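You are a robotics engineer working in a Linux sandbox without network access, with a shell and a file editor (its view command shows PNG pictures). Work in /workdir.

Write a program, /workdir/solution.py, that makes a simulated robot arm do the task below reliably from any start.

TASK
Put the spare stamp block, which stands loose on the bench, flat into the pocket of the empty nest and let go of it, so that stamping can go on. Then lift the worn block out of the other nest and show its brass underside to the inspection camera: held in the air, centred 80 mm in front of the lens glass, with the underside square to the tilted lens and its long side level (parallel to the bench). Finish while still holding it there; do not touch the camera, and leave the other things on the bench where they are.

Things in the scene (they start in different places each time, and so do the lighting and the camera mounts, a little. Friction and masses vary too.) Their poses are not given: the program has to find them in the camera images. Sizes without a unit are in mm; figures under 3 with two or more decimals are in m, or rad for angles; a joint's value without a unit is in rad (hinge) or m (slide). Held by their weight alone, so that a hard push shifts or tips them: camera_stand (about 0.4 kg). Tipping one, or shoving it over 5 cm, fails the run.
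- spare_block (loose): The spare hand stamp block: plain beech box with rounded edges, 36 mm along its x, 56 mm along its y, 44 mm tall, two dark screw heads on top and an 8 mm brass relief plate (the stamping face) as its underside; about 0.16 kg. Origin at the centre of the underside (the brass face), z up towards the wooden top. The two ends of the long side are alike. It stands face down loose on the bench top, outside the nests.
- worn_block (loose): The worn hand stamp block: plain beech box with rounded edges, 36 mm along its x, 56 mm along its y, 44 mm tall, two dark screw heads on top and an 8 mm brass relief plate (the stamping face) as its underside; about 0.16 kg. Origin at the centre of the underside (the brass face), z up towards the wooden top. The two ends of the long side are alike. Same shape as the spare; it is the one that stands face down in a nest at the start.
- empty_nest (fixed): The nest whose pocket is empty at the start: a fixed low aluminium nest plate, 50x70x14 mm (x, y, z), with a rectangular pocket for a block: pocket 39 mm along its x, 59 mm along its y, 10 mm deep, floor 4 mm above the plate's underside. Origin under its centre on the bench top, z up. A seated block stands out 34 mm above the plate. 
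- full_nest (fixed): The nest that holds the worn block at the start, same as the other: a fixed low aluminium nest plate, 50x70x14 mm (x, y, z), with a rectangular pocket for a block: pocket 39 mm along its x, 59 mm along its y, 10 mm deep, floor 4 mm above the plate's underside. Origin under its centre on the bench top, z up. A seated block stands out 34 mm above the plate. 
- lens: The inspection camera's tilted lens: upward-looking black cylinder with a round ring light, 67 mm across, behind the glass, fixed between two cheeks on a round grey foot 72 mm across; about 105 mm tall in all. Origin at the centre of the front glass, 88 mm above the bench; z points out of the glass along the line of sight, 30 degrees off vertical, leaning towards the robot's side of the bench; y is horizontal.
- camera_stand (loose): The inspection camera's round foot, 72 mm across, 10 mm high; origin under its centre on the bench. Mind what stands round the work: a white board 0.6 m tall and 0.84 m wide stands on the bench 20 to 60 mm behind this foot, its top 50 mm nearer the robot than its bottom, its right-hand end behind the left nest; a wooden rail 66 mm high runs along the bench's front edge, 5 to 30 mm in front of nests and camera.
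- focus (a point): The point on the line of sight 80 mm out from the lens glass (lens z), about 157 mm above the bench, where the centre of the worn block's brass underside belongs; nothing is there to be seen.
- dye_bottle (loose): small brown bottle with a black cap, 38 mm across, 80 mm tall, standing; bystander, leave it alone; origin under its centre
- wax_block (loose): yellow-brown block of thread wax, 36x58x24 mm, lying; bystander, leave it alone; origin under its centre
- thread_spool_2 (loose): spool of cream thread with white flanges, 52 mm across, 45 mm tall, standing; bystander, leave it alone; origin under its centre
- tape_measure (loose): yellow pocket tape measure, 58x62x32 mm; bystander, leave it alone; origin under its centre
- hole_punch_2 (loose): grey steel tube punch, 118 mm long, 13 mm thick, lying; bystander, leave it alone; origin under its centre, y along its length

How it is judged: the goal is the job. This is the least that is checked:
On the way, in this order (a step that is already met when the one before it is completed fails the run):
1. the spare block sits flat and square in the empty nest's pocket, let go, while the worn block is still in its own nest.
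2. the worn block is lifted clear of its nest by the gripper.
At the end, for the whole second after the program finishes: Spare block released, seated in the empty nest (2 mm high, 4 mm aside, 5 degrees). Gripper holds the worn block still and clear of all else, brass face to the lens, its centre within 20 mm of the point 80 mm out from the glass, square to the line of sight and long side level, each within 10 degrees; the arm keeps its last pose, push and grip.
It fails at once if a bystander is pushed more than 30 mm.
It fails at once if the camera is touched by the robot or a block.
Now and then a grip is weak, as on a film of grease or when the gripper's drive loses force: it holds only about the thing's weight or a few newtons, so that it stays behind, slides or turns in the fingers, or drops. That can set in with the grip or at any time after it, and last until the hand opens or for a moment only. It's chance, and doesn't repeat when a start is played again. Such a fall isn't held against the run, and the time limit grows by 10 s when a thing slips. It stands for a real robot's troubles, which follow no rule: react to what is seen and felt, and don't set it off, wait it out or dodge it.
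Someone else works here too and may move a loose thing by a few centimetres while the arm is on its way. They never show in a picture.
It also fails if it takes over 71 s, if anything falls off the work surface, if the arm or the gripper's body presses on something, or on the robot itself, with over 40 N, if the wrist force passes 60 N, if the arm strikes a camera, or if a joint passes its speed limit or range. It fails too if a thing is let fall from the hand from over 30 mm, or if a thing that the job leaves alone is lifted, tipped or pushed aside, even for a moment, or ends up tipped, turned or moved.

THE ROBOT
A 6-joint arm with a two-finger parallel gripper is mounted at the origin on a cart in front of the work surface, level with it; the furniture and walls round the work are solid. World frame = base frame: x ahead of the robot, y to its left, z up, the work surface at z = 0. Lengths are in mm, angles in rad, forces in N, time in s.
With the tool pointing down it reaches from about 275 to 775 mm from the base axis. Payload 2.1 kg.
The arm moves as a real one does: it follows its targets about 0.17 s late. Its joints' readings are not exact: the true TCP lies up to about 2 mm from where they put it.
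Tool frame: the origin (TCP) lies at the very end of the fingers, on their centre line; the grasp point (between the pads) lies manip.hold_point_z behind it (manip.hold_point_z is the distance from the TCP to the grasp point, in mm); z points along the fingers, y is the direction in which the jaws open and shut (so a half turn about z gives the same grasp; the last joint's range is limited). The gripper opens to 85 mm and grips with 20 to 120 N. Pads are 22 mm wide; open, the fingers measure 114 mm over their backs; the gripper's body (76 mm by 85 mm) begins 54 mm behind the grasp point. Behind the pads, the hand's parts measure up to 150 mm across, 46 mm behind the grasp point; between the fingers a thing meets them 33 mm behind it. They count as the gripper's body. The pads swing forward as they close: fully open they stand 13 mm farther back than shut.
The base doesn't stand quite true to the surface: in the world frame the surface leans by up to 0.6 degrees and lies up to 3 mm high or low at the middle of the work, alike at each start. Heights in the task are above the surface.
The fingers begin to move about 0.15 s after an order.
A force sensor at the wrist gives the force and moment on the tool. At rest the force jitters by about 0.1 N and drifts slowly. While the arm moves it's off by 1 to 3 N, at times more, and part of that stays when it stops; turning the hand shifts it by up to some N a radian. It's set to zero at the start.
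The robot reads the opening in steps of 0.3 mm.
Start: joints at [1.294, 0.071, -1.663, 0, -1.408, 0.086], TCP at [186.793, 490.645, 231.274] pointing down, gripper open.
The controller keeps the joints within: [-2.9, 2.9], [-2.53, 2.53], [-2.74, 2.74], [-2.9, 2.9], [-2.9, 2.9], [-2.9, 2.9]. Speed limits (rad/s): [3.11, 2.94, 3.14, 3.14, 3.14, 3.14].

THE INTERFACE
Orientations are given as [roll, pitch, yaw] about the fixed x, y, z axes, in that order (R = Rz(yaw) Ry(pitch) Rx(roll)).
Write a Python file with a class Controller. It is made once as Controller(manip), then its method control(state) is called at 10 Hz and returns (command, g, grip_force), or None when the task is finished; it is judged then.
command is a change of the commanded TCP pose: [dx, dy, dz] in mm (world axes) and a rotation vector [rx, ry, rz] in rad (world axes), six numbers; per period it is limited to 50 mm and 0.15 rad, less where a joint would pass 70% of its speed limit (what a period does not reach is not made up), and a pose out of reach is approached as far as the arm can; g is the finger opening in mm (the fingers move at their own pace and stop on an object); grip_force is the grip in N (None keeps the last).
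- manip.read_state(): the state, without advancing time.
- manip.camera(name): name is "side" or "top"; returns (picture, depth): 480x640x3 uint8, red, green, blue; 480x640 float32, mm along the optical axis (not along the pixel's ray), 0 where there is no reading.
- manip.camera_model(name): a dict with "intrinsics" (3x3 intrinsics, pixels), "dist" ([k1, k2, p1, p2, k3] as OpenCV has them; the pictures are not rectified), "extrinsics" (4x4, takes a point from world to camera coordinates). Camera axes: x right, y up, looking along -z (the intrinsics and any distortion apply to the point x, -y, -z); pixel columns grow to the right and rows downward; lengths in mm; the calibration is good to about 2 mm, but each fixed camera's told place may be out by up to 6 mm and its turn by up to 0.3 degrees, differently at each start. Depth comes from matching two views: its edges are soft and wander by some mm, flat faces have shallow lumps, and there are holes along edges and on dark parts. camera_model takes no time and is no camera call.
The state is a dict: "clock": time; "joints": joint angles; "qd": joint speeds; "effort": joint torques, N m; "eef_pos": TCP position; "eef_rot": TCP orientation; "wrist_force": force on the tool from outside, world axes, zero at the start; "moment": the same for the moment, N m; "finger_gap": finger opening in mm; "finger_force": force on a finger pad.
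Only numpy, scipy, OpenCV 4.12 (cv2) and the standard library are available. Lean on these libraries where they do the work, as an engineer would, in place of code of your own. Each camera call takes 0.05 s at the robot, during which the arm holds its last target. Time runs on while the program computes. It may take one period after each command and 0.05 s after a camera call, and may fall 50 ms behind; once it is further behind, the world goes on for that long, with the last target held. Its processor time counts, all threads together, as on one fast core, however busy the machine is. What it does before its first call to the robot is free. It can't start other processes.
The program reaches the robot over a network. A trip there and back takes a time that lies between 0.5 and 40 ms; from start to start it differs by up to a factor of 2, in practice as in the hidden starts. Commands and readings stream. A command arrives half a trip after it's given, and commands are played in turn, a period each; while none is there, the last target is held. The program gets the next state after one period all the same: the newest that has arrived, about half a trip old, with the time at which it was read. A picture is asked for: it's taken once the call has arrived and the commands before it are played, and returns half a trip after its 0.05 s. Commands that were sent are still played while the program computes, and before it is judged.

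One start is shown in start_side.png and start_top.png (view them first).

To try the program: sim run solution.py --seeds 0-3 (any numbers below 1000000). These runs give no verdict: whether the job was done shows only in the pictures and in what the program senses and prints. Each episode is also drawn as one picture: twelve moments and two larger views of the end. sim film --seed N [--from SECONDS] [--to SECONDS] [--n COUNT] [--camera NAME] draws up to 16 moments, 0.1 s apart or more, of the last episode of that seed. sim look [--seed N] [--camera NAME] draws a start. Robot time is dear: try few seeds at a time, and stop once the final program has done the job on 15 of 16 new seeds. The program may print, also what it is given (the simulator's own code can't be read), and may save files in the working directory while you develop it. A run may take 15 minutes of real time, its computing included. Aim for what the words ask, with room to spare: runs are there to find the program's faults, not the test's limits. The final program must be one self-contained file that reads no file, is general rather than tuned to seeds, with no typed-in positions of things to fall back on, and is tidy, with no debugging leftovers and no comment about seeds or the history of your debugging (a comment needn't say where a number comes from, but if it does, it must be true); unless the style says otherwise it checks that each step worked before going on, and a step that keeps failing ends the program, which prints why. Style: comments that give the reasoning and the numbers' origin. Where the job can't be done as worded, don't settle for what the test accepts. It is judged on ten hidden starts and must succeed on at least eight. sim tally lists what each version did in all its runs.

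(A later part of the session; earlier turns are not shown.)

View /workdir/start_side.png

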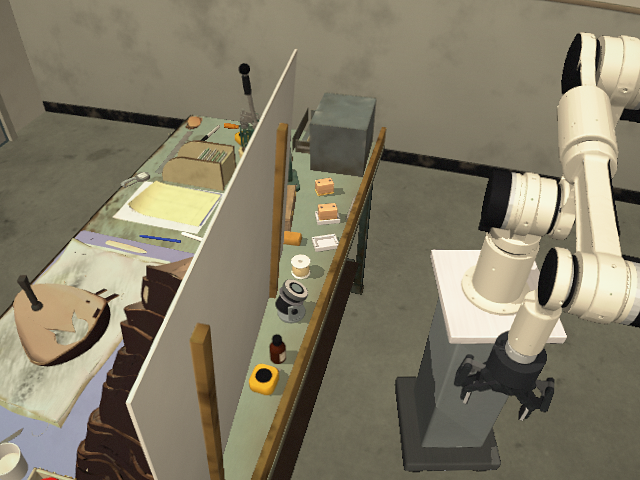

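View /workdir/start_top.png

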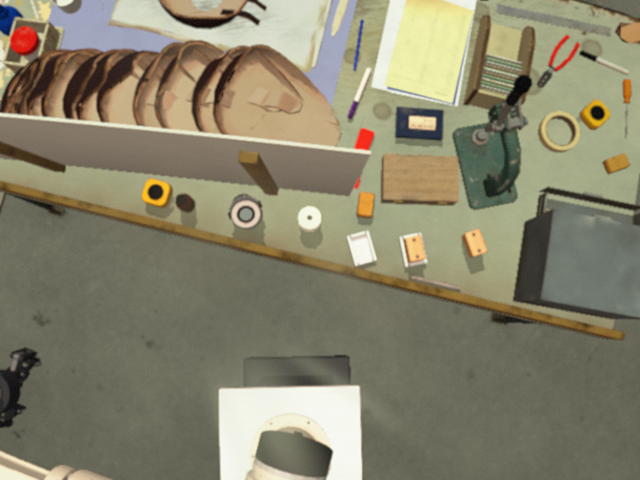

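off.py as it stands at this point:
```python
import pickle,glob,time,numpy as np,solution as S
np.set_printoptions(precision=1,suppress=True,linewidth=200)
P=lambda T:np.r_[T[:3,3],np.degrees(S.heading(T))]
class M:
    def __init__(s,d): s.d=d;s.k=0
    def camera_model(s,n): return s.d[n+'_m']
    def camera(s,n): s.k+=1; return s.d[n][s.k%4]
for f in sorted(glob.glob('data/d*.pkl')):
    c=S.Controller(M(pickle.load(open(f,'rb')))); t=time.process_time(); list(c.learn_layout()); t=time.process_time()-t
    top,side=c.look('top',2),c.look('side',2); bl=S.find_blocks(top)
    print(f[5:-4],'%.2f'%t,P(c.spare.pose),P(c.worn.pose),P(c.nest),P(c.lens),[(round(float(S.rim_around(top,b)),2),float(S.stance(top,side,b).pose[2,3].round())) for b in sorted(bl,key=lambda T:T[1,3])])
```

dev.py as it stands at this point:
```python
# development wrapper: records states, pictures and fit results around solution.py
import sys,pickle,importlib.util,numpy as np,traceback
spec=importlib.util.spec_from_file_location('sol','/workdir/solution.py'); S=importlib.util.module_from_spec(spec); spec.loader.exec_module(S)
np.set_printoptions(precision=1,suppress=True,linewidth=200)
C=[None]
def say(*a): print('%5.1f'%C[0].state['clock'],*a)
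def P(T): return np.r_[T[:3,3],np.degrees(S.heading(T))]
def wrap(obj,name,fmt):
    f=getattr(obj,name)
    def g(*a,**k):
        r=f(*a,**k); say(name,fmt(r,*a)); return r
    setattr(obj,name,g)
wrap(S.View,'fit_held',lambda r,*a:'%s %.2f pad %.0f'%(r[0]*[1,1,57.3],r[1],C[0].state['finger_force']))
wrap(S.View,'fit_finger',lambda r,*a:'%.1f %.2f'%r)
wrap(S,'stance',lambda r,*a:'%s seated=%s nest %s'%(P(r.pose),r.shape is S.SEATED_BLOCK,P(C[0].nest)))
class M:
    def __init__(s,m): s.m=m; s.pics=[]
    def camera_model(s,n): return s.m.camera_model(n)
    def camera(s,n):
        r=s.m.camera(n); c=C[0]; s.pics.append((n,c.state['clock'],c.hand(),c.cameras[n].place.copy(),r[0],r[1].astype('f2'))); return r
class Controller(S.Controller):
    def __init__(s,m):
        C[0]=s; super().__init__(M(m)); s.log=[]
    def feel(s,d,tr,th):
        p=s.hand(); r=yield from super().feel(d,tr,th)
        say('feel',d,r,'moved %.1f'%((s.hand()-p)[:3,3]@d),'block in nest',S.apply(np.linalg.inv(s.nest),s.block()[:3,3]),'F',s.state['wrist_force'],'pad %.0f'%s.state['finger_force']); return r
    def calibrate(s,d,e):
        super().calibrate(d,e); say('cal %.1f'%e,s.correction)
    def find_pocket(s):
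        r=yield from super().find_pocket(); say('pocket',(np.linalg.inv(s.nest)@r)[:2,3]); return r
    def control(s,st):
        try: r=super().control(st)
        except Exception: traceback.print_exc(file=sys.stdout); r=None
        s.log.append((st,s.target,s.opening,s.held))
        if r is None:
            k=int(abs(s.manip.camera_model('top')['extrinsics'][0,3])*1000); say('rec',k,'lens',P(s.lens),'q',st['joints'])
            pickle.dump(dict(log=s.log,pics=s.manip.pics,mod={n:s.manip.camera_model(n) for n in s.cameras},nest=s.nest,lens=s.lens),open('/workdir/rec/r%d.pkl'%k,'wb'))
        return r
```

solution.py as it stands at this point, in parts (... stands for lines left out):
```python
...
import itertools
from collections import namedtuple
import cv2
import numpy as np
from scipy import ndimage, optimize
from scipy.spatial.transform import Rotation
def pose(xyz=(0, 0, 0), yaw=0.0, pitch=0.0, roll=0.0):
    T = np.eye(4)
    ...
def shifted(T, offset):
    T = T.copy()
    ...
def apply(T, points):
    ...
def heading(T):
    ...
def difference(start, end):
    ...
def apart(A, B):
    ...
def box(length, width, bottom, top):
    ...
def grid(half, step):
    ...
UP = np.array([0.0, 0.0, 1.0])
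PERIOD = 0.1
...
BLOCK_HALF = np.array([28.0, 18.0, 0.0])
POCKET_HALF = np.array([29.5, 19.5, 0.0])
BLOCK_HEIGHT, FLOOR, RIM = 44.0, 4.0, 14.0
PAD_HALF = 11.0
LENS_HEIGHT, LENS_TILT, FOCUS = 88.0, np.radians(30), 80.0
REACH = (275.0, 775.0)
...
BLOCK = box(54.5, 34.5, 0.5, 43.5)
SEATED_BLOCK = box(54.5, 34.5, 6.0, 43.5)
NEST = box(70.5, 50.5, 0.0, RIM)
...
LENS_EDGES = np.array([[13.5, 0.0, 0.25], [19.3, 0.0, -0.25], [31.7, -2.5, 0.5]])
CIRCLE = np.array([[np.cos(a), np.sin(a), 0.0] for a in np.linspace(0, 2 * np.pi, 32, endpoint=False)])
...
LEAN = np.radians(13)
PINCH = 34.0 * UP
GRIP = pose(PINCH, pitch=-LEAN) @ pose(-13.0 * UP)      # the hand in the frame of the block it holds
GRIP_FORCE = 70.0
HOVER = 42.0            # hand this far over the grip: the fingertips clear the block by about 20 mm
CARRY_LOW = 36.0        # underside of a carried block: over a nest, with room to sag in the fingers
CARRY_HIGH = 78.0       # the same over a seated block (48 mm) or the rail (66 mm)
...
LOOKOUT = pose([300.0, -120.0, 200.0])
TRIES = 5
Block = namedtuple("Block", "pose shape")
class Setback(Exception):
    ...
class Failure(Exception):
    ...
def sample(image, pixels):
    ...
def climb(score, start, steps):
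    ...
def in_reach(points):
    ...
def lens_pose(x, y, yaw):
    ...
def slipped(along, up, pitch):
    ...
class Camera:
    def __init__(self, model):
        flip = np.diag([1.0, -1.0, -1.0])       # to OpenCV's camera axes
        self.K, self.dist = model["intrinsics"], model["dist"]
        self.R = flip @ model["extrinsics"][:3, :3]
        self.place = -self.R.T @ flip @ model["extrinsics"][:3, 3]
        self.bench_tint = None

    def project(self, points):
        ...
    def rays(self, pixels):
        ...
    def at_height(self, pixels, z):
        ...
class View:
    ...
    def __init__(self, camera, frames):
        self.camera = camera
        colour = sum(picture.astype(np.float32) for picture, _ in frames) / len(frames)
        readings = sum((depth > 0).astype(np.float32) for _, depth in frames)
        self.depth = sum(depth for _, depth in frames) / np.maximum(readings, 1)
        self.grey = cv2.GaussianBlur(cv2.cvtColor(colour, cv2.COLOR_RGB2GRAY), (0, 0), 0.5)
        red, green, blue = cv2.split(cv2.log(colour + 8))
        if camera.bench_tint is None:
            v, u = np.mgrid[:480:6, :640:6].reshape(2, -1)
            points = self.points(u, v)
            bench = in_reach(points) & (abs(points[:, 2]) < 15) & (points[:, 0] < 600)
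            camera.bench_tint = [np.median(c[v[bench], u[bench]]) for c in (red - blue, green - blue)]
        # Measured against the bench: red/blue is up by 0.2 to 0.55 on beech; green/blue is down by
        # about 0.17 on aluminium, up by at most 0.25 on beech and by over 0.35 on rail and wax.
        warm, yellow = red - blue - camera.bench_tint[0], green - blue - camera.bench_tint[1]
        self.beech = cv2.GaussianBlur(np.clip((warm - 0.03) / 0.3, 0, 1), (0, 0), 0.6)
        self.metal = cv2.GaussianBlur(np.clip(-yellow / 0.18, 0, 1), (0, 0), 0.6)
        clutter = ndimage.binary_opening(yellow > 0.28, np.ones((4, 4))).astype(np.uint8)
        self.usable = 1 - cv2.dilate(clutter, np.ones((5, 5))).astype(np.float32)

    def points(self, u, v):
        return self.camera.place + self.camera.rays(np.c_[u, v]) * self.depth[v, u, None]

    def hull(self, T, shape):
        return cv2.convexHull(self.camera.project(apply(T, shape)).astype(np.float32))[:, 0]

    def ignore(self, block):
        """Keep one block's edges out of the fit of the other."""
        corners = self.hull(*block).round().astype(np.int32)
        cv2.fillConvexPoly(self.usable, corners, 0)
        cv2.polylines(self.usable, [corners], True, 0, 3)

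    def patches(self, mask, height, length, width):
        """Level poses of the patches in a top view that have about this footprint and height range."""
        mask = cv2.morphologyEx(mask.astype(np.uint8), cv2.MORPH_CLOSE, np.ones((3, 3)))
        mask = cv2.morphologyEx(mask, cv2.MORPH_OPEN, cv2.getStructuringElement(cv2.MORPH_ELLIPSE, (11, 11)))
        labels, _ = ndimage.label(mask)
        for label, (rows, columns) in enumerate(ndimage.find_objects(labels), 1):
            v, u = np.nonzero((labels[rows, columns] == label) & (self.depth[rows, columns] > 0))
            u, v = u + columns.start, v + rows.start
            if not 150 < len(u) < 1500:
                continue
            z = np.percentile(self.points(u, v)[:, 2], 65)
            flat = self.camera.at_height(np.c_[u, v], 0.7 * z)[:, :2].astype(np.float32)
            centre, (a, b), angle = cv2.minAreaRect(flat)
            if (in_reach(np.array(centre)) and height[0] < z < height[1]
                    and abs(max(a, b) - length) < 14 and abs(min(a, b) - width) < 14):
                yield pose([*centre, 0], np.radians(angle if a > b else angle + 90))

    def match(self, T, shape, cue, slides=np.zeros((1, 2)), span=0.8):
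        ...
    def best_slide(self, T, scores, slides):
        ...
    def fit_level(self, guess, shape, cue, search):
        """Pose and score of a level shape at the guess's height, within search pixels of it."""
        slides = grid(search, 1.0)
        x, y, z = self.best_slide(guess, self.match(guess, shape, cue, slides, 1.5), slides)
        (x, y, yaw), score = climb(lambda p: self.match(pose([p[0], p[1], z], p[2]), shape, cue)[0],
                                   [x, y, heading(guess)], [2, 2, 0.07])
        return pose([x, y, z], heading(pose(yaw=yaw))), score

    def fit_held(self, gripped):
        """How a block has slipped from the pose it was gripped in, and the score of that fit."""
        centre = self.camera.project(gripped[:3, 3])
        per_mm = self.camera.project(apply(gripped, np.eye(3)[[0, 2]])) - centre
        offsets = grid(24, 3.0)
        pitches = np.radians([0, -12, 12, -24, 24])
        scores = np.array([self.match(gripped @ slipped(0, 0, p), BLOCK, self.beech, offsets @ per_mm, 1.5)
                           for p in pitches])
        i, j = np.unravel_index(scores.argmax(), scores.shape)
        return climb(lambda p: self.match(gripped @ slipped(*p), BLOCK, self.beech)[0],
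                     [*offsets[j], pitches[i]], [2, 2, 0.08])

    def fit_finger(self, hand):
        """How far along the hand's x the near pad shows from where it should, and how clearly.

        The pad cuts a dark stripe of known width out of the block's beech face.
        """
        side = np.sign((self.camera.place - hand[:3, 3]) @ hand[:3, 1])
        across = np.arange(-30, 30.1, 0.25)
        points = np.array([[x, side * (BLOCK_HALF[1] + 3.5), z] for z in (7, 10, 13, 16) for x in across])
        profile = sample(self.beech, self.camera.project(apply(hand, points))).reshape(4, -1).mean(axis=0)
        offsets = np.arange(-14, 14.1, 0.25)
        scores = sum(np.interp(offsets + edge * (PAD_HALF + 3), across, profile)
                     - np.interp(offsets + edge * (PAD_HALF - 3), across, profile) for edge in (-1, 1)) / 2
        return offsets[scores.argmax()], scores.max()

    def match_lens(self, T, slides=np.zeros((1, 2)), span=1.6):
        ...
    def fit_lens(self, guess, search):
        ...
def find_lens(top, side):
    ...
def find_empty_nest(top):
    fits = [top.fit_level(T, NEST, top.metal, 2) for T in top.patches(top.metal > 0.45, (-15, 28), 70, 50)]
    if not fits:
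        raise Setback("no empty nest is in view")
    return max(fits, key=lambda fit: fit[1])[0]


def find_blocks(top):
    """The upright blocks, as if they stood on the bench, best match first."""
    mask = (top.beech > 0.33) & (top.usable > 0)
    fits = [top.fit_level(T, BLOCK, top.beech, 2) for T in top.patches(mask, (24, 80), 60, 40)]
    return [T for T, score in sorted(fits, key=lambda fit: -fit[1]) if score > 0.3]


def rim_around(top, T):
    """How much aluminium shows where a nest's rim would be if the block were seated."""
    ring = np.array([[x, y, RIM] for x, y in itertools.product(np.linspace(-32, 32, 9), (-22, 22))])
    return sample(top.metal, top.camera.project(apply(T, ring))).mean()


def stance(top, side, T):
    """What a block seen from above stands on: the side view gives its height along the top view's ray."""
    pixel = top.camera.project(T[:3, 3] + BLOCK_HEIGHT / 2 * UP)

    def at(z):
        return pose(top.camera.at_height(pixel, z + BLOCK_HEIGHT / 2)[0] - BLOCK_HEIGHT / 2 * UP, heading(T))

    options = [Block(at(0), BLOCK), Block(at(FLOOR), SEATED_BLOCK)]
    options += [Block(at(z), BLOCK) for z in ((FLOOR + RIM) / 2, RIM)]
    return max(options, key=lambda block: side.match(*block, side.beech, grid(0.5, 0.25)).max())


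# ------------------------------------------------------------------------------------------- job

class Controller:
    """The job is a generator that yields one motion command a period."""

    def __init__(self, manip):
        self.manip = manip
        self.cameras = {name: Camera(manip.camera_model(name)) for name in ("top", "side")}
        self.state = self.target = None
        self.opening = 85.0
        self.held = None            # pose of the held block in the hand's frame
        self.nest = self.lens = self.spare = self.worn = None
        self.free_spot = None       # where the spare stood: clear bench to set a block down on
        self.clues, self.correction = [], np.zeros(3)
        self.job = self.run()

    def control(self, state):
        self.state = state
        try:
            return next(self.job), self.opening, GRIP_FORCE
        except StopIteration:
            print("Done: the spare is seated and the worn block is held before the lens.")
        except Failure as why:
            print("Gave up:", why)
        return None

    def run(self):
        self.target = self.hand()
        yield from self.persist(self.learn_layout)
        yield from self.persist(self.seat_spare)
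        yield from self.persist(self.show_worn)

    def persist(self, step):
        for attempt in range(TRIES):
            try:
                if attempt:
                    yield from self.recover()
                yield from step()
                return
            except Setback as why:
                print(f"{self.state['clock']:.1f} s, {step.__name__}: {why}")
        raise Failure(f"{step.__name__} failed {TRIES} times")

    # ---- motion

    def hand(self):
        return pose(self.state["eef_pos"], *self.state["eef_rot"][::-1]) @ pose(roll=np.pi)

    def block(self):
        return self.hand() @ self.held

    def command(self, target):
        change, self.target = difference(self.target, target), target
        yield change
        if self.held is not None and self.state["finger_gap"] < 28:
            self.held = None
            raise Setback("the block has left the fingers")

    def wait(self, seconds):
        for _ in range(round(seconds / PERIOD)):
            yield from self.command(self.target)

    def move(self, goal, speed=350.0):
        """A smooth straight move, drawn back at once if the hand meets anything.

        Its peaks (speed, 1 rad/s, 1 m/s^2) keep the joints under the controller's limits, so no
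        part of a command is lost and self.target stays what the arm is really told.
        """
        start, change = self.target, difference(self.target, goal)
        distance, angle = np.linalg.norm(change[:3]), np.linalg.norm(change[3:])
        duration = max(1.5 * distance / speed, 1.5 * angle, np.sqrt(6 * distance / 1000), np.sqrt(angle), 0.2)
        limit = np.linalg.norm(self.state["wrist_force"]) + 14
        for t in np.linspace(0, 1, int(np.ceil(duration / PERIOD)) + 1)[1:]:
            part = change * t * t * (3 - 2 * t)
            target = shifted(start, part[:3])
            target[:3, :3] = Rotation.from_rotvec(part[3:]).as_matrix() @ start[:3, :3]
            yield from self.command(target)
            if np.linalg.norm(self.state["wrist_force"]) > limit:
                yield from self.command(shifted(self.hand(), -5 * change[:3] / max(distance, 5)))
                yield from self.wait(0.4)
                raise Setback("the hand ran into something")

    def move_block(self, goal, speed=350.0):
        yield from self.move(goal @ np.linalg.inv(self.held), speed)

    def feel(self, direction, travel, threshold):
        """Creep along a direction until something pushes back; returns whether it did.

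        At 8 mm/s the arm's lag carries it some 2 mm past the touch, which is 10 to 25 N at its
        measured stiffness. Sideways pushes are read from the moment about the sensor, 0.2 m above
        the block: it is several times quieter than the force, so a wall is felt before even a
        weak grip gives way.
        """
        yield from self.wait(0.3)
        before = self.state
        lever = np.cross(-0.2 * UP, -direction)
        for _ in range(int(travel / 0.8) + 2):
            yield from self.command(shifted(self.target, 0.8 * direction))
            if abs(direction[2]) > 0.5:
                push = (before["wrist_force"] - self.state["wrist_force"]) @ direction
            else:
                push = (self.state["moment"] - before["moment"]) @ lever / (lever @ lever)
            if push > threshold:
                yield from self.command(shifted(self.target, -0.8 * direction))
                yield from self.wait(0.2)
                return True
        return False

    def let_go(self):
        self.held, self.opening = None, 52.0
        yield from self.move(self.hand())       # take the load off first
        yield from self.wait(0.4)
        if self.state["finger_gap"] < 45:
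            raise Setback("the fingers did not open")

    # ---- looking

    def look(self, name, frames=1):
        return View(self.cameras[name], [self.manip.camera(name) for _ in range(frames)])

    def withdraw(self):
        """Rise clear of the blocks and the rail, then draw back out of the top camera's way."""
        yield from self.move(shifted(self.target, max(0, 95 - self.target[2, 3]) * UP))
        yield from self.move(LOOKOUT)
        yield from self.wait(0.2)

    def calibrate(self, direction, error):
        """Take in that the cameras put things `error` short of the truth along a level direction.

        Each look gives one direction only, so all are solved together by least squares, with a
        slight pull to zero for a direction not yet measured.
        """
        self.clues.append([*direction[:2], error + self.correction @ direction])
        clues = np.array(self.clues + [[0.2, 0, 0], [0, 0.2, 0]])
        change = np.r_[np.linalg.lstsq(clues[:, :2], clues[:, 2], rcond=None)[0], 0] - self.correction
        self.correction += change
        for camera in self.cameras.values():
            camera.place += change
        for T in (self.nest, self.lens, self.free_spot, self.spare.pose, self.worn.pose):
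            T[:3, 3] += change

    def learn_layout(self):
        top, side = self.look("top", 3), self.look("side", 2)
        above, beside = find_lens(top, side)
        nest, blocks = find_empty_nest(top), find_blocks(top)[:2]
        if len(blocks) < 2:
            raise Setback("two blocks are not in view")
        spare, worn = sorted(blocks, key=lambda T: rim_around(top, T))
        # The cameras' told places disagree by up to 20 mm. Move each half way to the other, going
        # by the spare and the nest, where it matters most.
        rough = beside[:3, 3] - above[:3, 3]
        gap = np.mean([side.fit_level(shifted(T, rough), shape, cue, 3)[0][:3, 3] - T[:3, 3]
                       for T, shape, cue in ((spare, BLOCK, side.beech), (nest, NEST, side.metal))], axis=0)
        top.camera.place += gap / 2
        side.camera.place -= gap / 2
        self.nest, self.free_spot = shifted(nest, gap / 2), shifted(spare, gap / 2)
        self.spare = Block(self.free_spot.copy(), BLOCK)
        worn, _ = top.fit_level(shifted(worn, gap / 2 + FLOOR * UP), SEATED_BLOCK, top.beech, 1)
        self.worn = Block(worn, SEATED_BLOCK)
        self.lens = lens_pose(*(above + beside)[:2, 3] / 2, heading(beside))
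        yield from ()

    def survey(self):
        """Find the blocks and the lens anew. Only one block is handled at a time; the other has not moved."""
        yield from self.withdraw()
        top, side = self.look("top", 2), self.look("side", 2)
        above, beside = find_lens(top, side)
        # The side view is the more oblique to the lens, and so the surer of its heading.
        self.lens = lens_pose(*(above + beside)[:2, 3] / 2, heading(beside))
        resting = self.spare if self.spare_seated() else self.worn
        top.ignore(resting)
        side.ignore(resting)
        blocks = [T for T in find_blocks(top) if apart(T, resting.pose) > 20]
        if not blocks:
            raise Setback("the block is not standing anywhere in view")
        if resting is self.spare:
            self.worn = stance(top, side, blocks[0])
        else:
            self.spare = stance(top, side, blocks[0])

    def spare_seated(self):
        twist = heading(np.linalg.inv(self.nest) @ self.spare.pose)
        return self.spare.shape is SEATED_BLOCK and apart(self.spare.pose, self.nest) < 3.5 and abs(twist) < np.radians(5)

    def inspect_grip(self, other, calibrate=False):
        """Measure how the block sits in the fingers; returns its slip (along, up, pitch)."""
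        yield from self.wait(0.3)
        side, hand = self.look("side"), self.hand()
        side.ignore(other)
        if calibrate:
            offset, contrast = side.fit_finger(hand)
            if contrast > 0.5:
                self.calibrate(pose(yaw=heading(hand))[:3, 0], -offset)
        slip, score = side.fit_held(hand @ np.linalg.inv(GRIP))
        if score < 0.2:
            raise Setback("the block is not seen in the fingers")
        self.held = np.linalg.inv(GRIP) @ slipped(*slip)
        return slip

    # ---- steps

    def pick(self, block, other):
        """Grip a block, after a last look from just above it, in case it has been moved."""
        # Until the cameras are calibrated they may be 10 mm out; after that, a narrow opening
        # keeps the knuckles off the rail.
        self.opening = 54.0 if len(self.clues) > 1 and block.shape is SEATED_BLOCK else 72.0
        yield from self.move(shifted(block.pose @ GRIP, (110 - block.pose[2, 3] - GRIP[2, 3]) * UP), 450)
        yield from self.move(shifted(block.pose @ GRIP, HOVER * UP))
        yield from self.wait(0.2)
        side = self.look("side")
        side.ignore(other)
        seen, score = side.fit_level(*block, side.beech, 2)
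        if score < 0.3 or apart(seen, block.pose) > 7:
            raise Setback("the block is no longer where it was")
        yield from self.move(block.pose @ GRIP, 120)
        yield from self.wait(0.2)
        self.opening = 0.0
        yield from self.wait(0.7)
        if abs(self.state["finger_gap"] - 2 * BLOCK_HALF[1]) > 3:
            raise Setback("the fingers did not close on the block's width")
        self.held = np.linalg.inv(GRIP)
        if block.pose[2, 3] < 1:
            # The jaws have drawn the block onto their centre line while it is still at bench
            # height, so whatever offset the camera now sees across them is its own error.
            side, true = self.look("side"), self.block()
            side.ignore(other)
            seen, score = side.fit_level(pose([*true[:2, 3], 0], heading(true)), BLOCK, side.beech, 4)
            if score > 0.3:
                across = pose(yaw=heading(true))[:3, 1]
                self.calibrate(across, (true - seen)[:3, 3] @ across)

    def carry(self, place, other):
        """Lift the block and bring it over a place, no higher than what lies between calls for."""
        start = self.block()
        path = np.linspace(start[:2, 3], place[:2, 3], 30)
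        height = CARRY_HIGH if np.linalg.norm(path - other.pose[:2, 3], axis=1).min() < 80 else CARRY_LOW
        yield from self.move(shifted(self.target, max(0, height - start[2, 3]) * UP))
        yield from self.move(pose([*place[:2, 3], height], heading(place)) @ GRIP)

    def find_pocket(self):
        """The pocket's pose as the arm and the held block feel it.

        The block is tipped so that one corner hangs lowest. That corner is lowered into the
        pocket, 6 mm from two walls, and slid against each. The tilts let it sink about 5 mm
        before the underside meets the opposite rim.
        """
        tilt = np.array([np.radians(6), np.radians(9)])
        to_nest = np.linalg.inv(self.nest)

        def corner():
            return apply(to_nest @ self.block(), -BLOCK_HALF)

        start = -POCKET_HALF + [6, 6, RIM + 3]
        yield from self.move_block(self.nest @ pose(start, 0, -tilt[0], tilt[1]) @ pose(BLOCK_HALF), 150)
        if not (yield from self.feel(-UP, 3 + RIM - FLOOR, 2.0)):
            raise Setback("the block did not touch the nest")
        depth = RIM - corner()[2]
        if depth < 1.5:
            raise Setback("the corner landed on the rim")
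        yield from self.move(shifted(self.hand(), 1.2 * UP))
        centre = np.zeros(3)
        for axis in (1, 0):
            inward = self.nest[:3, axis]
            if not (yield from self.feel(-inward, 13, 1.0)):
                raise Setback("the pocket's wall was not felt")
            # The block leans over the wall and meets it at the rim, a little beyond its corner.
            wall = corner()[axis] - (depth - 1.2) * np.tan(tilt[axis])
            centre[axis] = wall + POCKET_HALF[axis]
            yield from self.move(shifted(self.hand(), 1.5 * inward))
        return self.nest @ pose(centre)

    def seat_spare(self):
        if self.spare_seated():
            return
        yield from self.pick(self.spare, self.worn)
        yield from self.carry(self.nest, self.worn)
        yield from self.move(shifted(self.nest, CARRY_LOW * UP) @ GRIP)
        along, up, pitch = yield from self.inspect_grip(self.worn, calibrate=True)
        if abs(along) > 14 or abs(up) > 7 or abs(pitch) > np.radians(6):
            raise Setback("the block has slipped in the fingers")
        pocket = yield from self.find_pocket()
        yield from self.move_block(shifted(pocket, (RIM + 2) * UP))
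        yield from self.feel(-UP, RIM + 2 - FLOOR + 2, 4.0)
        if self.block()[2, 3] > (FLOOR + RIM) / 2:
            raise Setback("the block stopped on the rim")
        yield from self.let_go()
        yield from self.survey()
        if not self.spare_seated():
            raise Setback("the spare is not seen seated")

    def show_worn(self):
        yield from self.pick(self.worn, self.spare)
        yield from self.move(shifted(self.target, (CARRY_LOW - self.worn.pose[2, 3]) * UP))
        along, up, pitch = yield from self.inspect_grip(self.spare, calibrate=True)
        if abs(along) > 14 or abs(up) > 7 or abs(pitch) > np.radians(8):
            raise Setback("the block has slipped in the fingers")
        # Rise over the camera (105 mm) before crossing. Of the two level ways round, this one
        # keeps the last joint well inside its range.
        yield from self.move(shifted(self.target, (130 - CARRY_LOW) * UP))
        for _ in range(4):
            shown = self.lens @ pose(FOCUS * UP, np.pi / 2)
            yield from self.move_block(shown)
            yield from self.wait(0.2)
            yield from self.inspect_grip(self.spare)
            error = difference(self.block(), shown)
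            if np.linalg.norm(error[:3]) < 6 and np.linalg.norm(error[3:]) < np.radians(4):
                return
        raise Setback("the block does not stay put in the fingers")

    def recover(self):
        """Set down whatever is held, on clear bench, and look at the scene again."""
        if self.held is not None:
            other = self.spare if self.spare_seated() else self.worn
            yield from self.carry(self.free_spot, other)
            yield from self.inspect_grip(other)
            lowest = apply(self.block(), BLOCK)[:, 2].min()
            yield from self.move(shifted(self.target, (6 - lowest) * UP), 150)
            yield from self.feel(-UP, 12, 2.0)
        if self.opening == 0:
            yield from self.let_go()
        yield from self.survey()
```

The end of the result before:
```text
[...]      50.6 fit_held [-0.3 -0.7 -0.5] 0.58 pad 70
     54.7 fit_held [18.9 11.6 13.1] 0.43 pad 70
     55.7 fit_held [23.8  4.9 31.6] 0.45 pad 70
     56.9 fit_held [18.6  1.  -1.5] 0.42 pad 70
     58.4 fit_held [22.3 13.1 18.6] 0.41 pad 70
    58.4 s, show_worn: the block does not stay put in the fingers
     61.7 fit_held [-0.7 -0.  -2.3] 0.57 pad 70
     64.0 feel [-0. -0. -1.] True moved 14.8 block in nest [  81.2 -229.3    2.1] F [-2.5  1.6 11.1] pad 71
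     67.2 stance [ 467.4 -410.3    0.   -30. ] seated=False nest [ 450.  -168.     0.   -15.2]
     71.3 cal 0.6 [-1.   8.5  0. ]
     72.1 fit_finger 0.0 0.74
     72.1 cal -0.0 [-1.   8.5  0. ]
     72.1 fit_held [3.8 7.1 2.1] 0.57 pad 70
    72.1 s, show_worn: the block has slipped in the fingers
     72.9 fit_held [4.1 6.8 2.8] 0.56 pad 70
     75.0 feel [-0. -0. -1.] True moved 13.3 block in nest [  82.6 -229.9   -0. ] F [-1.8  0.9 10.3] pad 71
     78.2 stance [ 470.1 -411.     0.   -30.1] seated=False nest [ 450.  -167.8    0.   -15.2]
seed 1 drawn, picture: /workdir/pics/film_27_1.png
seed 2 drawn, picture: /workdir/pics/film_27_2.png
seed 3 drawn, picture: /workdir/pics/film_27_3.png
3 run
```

```bash
cd /workdir; cat > r2.py <<'E'
import pickle,glob,sys,numpy as np,cv2,solution as S
np.set_printoptions(precision=1,suppress=True,linewidth=200)
def views(f):
    R=pickle.load(open(f,'rb')); cams={n:S.Camera(R['mod'][n]) for n in R['mod']}
    for n,t,H,place,img,dep in R['pics']:
        cams[n].place=place; yield R,n,t,H,img,S.View(cams[n],[(img,dep.astype('f4'))])
def tile(v,img,T,Ts,k=7,r=32):
    u0,v0=v.camera.project(T[:3,3]+T[:3,2]*22)[0].astype(int)-r
    out=[]
    for I in (img[...,::-1],np.dstack([(v.beech*200*(.4+.6*v.usable)+50*v.usable).astype('u1')]*3)):
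        im=cv2.resize(I[v0:v0+2*r,u0:u0+2*r],None,fx=k,fy=k,interpolation=cv2.INTER_CUBIC)
        for T,col in Ts: cv2.polylines(im,[((v.hull(T,S.BLOCK)-[u0,v0]+.5)*k).astype('i4')],True,col,1)
        out.append(im)
    return np.vstack(out)
if __name__=='__main__':
  t=[]
  for f in sys.argv[1:]:
    L=list(views(f))
    for R,n,tt,H,img,v in L[-2:]:
        G=H@np.linalg.inv(S.GRIP); s,sc=v.fit_held(G); t.append(tile(v,img,G,[(G,(0,255,0)),(G@S.slipped(*s),(255,0,0))]))
  cv2.imwrite('a.png',np.hstack(t))
E
python3 r2.py rec/r55982.pkl rec/r44713.pkl; sim film --seed 3 --from 33 --to 37 --n 4 --camera side
```

View /workdir/a.png

View /workdir/pics/film_27_1.png

```text
picture: /workdir/pics/part_0_3.png
```

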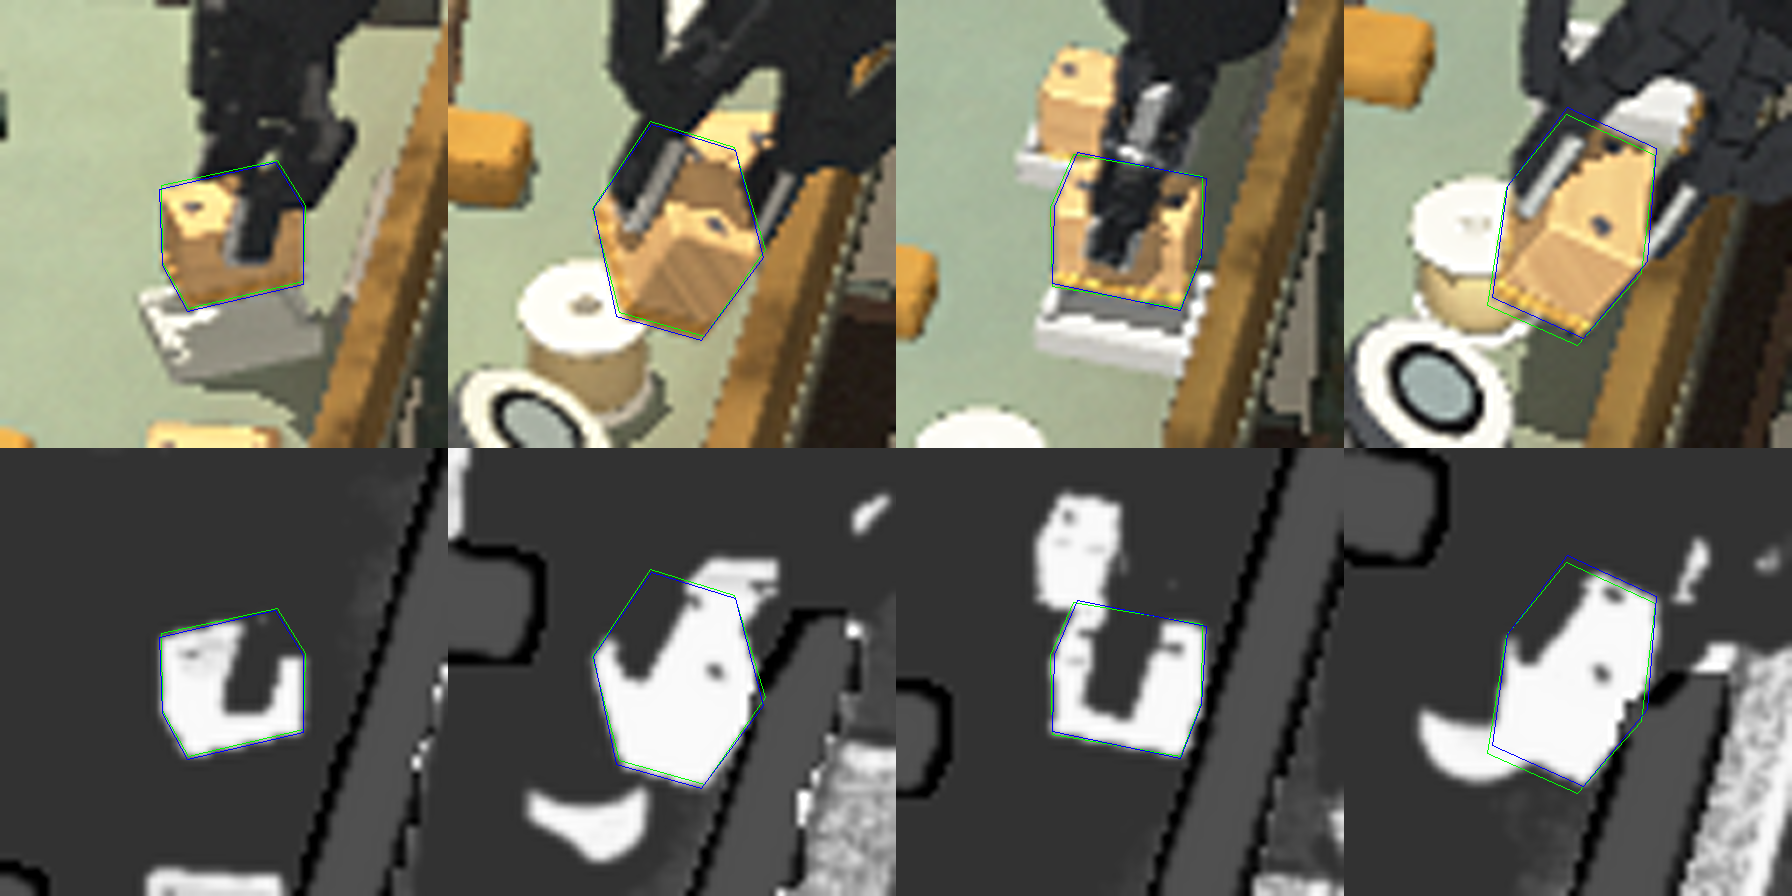

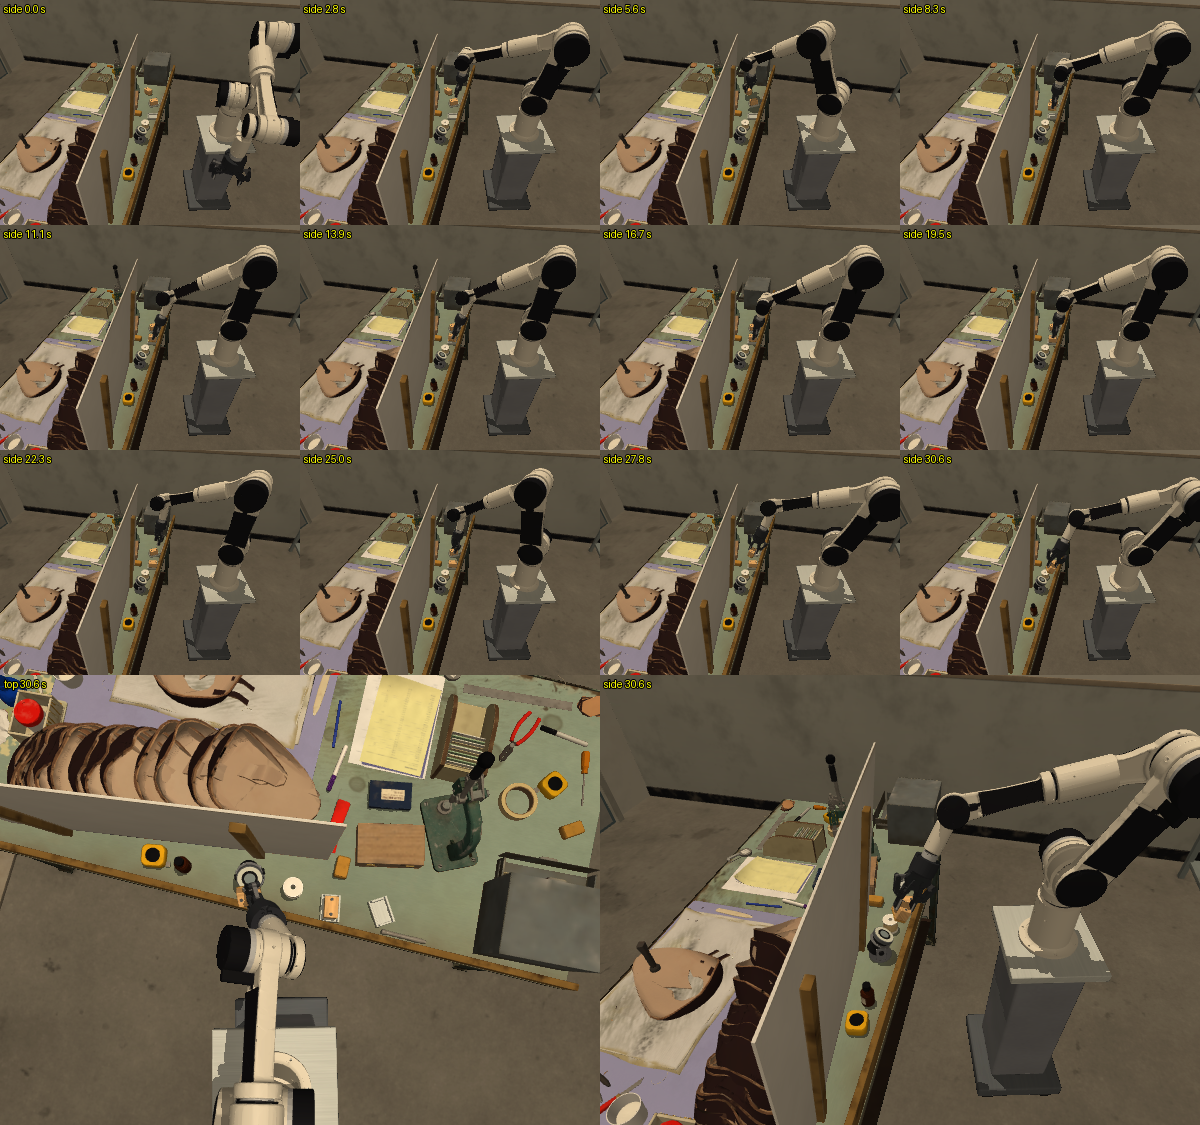

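View /workdir/pics/part_0_3.png

```bash
cd /workdir; cat > t7.py <<'E'
exec(open('off.py').read().split('for f in')[0])
import cv2
acc=[];vals=[]
for f in sorted(glob.glob('data/d*.pkl')):
    c=S.Controller(M(pickle.load(open(f,'rb')))); top=c.look('top',2)
    for T in S.find_blocks(top):
        g=np.array([[x,y,44] for y in np.arange(-20,20.1,.5) for x in np.arange(-30,30.1,.5)])
        I=S.sample(top.grey,top.camera.project(S.apply(T,g))).reshape(81,-1); 
        if T[0,3]<600: acc.append(I/np.median(I))
        pts=np.array([[x,0,44] for x in(-18,18)]+[[x,0,44] for x in(-8,0,8)])
        a=S.sample(top.grey,top.camera.project(S.apply(T,pts))); vals.append((T[0,3].round(),round(a[:2].max()/a[2:].mean(),2)))
m=np.mean(acc,0); print(np.c_[np.arange(-30,30.1,.5),m[40]*100][::3].T); print(sorted(vals,key=lambda v:v[1])[-6:])
E
python3 t7.py
```

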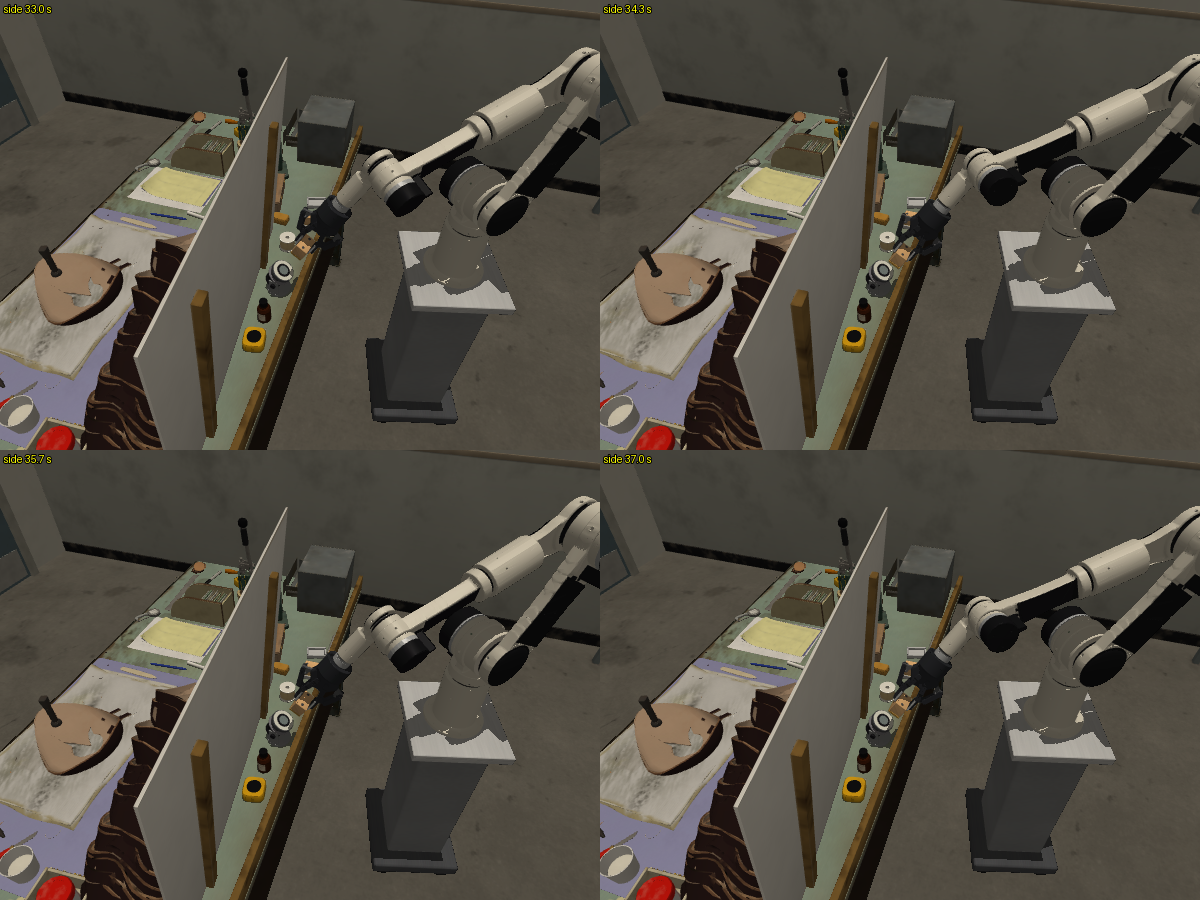

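```text
[[-30.  -28.5 -27.  -25.5 -24.  -22.5 -21.  -19.5 -18.  -16.5 -15.  -13.5 -12.  -10.5  -9.   -7.5  -6.   -4.5  -3.   -1.5   0.    1.5   3.    4.5   6.    7.5   9.   10.5  12.   13.5  15.   16.5
   18.   19.5  21.   22.5  24.   25.5  27.   28.5  30. ]
 [ 71.7  78.9  87.5  91.5  89.1  81.6  74.   71.3  75.7  84.4  93.3  99.3 102.3 103.4 103.6 103.5 103.4 103.4 103.4 103.4 103.4 103.4 103.3 103.4 103.4 103.5 103.3 102.4  99.5  93.7  85.   76.3
   71.1  73.4  80.5  88.9  94.5  96.5  95.7  93.2  90.6]]
[(np.float64(446.0), np.float32(0.76)), (np.float64(451.0), np.float32(0.79)), (np.float64(448.0), np.float32(0.79)), (np.float64(455.0), np.float32(0.8)), (np.float64(491.0), np.float32(0.8)), (np.float64(714.0), np.float32(1.0))]
```

```bash
cd /workdir; python3 - <<'E'
s=open('solution.py').read()
def rep(a,b,n=1):
    global s
    assert s.count(a)>=1,a
    s=s.replace(a,b)
def between(a,b,new):
    global s
    i=s.index(a); j=s.index(b,i); s=s[:i]+new+s[j:]
rep("        self.bench_tint = None\n","        self.bench_tint = self.bench_level = None       # as this camera sees them, from its first picture\n")
rep("            camera.bench_tint = [","            camera.bench_level = np.median(points[bench, 2])\n            camera.bench_tint = [")
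rep("""        self.beech = cv2.GaussianBlur(np.clip((warm - 0.03) / 0.3, 0, 1), (0, 0), 0.6)
""","""        self.beech = cv2.GaussianBlur(np.clip((warm - 0.03) / 0.3, 0, 1) * (colour[..., 0] > 45), (0, 0), 0.6)
""")
rep("over 0.35 on rail and wax.\n","over 0.35 on rail and wax.\n        # The ratios of very dark pixels are only noise.\n")
between("    def ignore(self","    def patches",'''    def backdrop(self, block):
        """All that could be mistaken for this block: the other one, the rail, the cream thread."""
        mask = (self.beech > 0.4).astype(np.uint8)
        corners = self.hull(*block).round().astype(np.int32)
        cv2.fillConvexPoly(mask, corners, 0)
        cv2.polylines(mask, [corners], True, 0, 4)
        return cv2.dilate(mask, np.ones((3, 3)))

''')
rep("z = np.percentile(self.points(u, v)[:, 2], 65)","z = np.percentile(self.points(u, v)[:, 2], 65) - self.camera.bench_level")
between("    def fit_held","    def fit_finger",'''    def fit_held(self, gripped):
        """How a block has slipped from the pose it was gripped in, and the score of that fit.

        Fingers and backdrop hide much of the outline, so the search first goes by area: cover
        the most beech and the least of anything else, the black hand counting neither way.
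        """
        centre = self.camera.project(gripped[:3, 3])[0]
        per_mm = self.camera.project(apply(gripped, np.eye(3)[[0, 2]])) - centre
        votes = (2 * self.beech - 1) * self.usable * np.maximum(self.grey > 60, self.beech > 0.5)
        votes = cv2.getRectSubPix(votes.astype(np.float32), (101, 101), tuple(centre.round()))
        offsets = grid(24, 1.5)
        tries = []
        for pitch in np.radians(np.arange(-36, 37, 6)):
            corners = self.hull(gripped @ slipped(0, 0, pitch), BLOCK) - centre.round() + 32
            cover = cv2.fillConvexPoly(np.zeros((65, 65), np.uint8), (16 * corners).astype(np.int32), 1, shift=4)
            sums = cv2.matchTemplate(votes, cover.astype(np.float32), cv2.TM_CCORR) / cover.sum()
            # Of equally good fits prefer the smaller slip.
            scores = sample(sums, 18 + offsets @ per_mm) - 0.001 * np.linalg.norm(offsets, axis=1) - 0.05 * abs(pitch)
            tries.append((scores.max(), [*offsets[scores.argmax()], pitch]))
        return climb(lambda p: self.match(gripped @ slipped(*p), BLOCK, self.beech)[0], max(tries)[1], [2, 2, 0.08])

''')
rep("top.metal > 0.45, (-15, 28)","top.metal > 0.45, (-10, 22)")
between("def find_blocks","def rim_around",'''def shows_screws(top, T):
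    """Whether the two screw heads, 39 mm apart, are on top: they are 20 % or more darker than the wood."""
    near = np.c_[grid(4, 1.0), np.zeros(81)] + BLOCK_HEIGHT * UP
    first, wood, second = (sample(top.grey, top.camera.project(apply(T, near + [x, 0, 0]))) for x in (-19.5, 0, 19.5))
    return max(first.min(), second.min()) < 0.88 * np.median(wood)


def find_blocks(top):
    """The upright blocks, as if they stood on the bench, best match first."""
    mask = (top.beech > 0.33) & (top.usable > 0)
    fits = [top.fit_level(T, BLOCK, top.beech, 2) for T in top.patches(mask, (28, 75), 60, 40)]
    return [T for T, score in sorted(fits, key=lambda fit: -fit[1]) if score > 0.25 and shows_screws(top, T)]


''')
rep("        self.clues, self","        self.backdrop = None        # side camera pixels that cannot be trusted to show the block in hand\n        self.clues, self")
rep("""    def persist(self, step):
        for attempt in range(TRIES):
            try:
                if attempt:
""","""    def persist(self, step):
        for attempt in range(TRIES):
            try:
                if attempt and self.nest is not None:
""")
rep("""    def withdraw(self):""","""    def look_at_hand(self):
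        view = self.look("side")
        view.usable *= 1 - self.backdrop
        return view

    def withdraw(self):""")
rep("""        yield from self.move(LOOKOUT)
        yield from self.wait(0.2)
""","""        yield from self.move(LOOKOUT)
        yield from self.wait(0.2)
""")
rep("""    def learn_layout(self):
""","""    def learn_layout(self):
        yield from self.wait(PERIOD)
""")
rep("        yield from ()\n","        self.backdrop = side.backdrop(self.spare)\n")
rep("""        top.ignore(resting)
        side.ignore(resting)
""","")
rep("""            self.spare = stance(top, side, blocks[0])
""","""            self.spare = stance(top, side, blocks[0])
        self.backdrop = side.backdrop(self.worn if self.spare_seated() else self.spare)
""")
between("    def inspect_grip","    # ---- steps",'''    def inspect_grip(self, calibrate=False):
        """Measure how the block sits in the fingers; returns its slip (along, up, pitch) and the view."""
        yield from self.wait(0.3)
        side, hand = self.look_at_hand(), self.hand()
        if calibrate:
            offset, contrast = side.fit_finger(hand)
            if contrast > 0.5:      # a stripe with beech on both sides scores about 0.8
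                self.calibrate(pose(yaw=heading(hand))[:3, 0], -offset)
        slip, score = side.fit_held(hand @ np.linalg.inv(GRIP))
        if score < 0.12:
            raise Setback("the block is not seen in the fingers")
        self.held = np.linalg.inv(GRIP) @ slipped(*slip)
        return slip, side

    def check_grip(self):
        """Go on only with a block that sits about as it was gripped; smaller slips are allowed for."""
        (along, up, pitch), _ = yield from self.inspect_grip(calibrate=True)
        if abs(along) > 14 or abs(up) > 7 or abs(pitch) > np.radians(6):
            raise Setback("the block has slipped in the fingers")

''')
rep("def pick(self, block, other)","def pick(self, block)")
rep("""        side = self.look("side")
        side.ignore(other)
""","""        side = self.look_at_hand()
""")
rep("""            side, true = self.look("side"), self.block()
            side.ignore(other)
""","""            side, true = self.look_at_hand(), self.block()
""")
between("    def carry","    def find_pocket",'''    def carry(self, place):
        """Lift the block and bring it low over a place, passing no higher than what lies between calls for."""
        start, other = self.block(), self.spare if self.spare_seated() else self.worn
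        path = np.linspace(start[:2, 3], place[:2, 3], 30)
        crossing = np.linalg.norm(path - other.pose[:2, 3], axis=1).min() < 80 or apart(start, place) > 350
        height = CARRY_HIGH if crossing else CARRY_LOW
        yield from self.move(shifted(self.target, max(0, height - start[2, 3]) * UP))
        for z in (height, CARRY_LOW):
            yield from self.move(pose([*place[:2, 3], z], heading(place)) @ GRIP)

''')
between("        start = -POCKET_HALF","        yield from self.move(shifted(self.hand(), 1.2",'''        for inset in (6, 12):
            start = -POCKET_HALF + [inset, inset, RIM + 3]
            yield from self.move_block(self.nest @ pose(start, 0, -tilt[0], tilt[1]) @ pose(BLOCK_HALF), 150)
            if not (yield from self.feel(-UP, 3 + RIM - FLOOR + 2, 2.0)):
                raise Setback("the block did not touch the nest")
            depth = RIM - corner()[2]
            if depth > 3:
                break
            yield from self.move(shifted(self.hand(), 4 * UP))
        else:
            raise Setback("the corner keeps landing on the rim")
''')
rep("self.feel(-inward, 13, 1.0)","self.feel(-inward, inset + 8, 1.0)")
between("    def seat_spare","        pocket = yield",'''    def seat_spare(self):
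        if self.spare_seated():
            return
        yield from self.pick(self.spare)
        yield from self.carry(self.nest)
        yield from self.check_grip()
''')
s=s[:s.index("    def show_worn")]+'''    def show_worn(self):
        yield from self.pick(self.worn)
        yield from self.move(shifted(self.target, (CARRY_LOW - self.worn.pose[2, 3]) * UP))
        yield from self.check_grip()
        # Rise over the camera (105 mm) before crossing. Of the two level ways round, this one
        # keeps the last joint well inside its range.
        yield from self.move(shifted(self.target, (130 - CARRY_LOW) * UP))
        presented = pose(FOCUS * UP, np.pi / 2)
        for _ in range(3):
            yield from self.move_block(self.lens @ presented)
            yield from self.wait(0.2)
            first, _ = yield from self.inspect_grip()
            slip, side = yield from self.inspect_grip()
            if abs(slip[2]) > np.radians(20) or slip[1] < -12:
                break
            lens, score = side.fit_lens(self.lens, 14)
            if score > 0.5 and apart(lens, self.lens) > 10:     # the stand is loose and may have been moved
                self.lens = lens
            error = difference(self.block(), self.lens @ presented)
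            still = np.all(abs(slip - first) < [1.5, 1.5, np.radians(2.5)])
            # Half of what the task allows; less than that is within the camera's own error.
            if still and np.linalg.norm(error[:3]) < 10 and np.linalg.norm(error[3:]) < np.radians(5):
                return
        raise Setback("the block does not stay put in the fingers")

    def set_down(self):
        """Put the held block on clear bench, by touch all the way if the camera cannot find it."""
        yield from self.carry(self.free_spot)
        try:
            yield from self.inspect_grip()
        except Setback:
            if self.held is None:
                raise
            yield from self.feel(-UP, CARRY_LOW + 4, 2.0)
        else:
            lowest = apply(self.block(), BLOCK)[:, 2].min()
            yield from self.move(shifted(self.target, (5 - lowest) * UP), 150)
            yield from self.feel(-UP, 12, 2.0)

    def recover(self):
        """Empty the hand and look at the scene again."""
        if self.held is not None:
            yield from self.set_down()
        if self.opening == 0:
            yield from self.let_go()
        yield from self.survey()
'''
open('solution.py','w').write(s)
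d=open('dev.py').read()
d=d.replace("        if r is None:\n","        if r is None or (st['clock']>69 and len(s.log)%30==0):\n")
open('dev.py','w').write(d)
E
OMP_NUM_THREADS=1 python3 off.py | cut -c1-8,125-
cat > r3.py <<'E'
# in-hand fit on recorded pictures, with made-up apparent slips
from r2 import *
import time
rng=np.random.default_rng(0); tiles=[]
for f in sys.argv[1:]:
    L=list(views(f)); R=L[0][0]
    k=max(i for i,x in enumerate(L) if x[1]=='side' and abs(x[3][0,3]-300)<8); sv=L[k][5]
    hs=[x for x in L[k+1:] if x[1]=='side']; W=hs[0][3].copy(); W[2,3]-=S.HOVER; W=W@np.linalg.inv(S.GRIP)
    bd=sv.backdrop((W,S.SEATED_BLOCK))
    for x in ([h for h in hs if h[3][2,3]<100][-1],hs[-1]):
        _,n,tt,H,img,v=x; v.usable*=1-bd; G=H@np.linalg.inv(S.GRIP); t=time.process_time(); s,sc=v.fit_held(G); t=time.process_time()-t
        E=[]
        for _ in range(25):
            a=rng.uniform(-1,1,3)*[12,12,.4]; G2=G@np.linalg.inv(S.slipped(*a)); s2,_=v.fit_held(G2); e=S.difference(G@S.slipped(*s),G2@S.slipped(*s2)); E.append([np.linalg.norm(e[:3]),57.3*np.linalg.norm(e[3:])])
        print(f,'%.1f'%tt,s*[1,1,57.3],'%.2f %.3fs'%(sc,t),np.percentile(E,[50,90,100],axis=0).T.ravel())
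    tiles.append(tile(v,img,G,[(G,(0,255,0)),(G@S.slipped(*s),(255,0,0))],5))
tiles+=[tiles[0]*0]*(-len(tiles)%6)
cv2.imwrite('a.png',np.vstack([np.hstack(tiles[i:i+6]) for i in range(0,len(tiles),6)]))
E
OMP_NUM_THREADS=1 python3 r3.py rec/r*.pkl
```

```text
rec/r44713.pkl 37.9 [-1.   0.  -1.6] 0.54 0.018s [0.  0.1 0.1 0.1 0.2 0.3]
rec/r44713.pkl 42.1 [ 28.4  31.3 -25.7] 0.20 0.022s [54.4 54.9 59.1 20.4 63.7 63.9]
rec/r55982.pkl 25.6 [ 0.8 -1.6  0.9] 0.59 0.020s [0.1 0.1 0.2 0.  0.1 0.3]
rec/r55982.pkl 29.2 [ 0.7 -1.6 -2.1] 0.34 0.024s [ 0.   5.4 45.4  0.  12.1 45.1]
Traceback (most recent call last):
  File "/workdir/off.py", line 9, in <module>
    c=S.Controller(M(pickle.load(open(f,'rb')))); t=time.process_time(); list(c.learn_layout()); t=time.process_time()-t
                                                                         ~~~~^^^^^^^^^^^^^^^^^^
  File "/workdir/solution.py", line 493, in learn_layout
    yield from self.wait(PERIOD)
  File "/workdir/solution.py", line 406, in wait
    yield from self.command(self.target)
  File "/workdir/solution.py", line 398, in command
    change, self.target = difference(self.target, target), target
                          ~~~~~~~~~~^^^^^^^^^^^^^^^^^^^^^
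  File "/workdir/solution.py", line 44, in difference
    return np.r_[end[:3, 3] - start[:3, 3], Rotation.from_matrix(end[:3, :3] @ start[:3, :3].T).as_rotvec()]
                 ~~~^^^^^^^
TypeError: 'NoneType' object is not subscriptable
```

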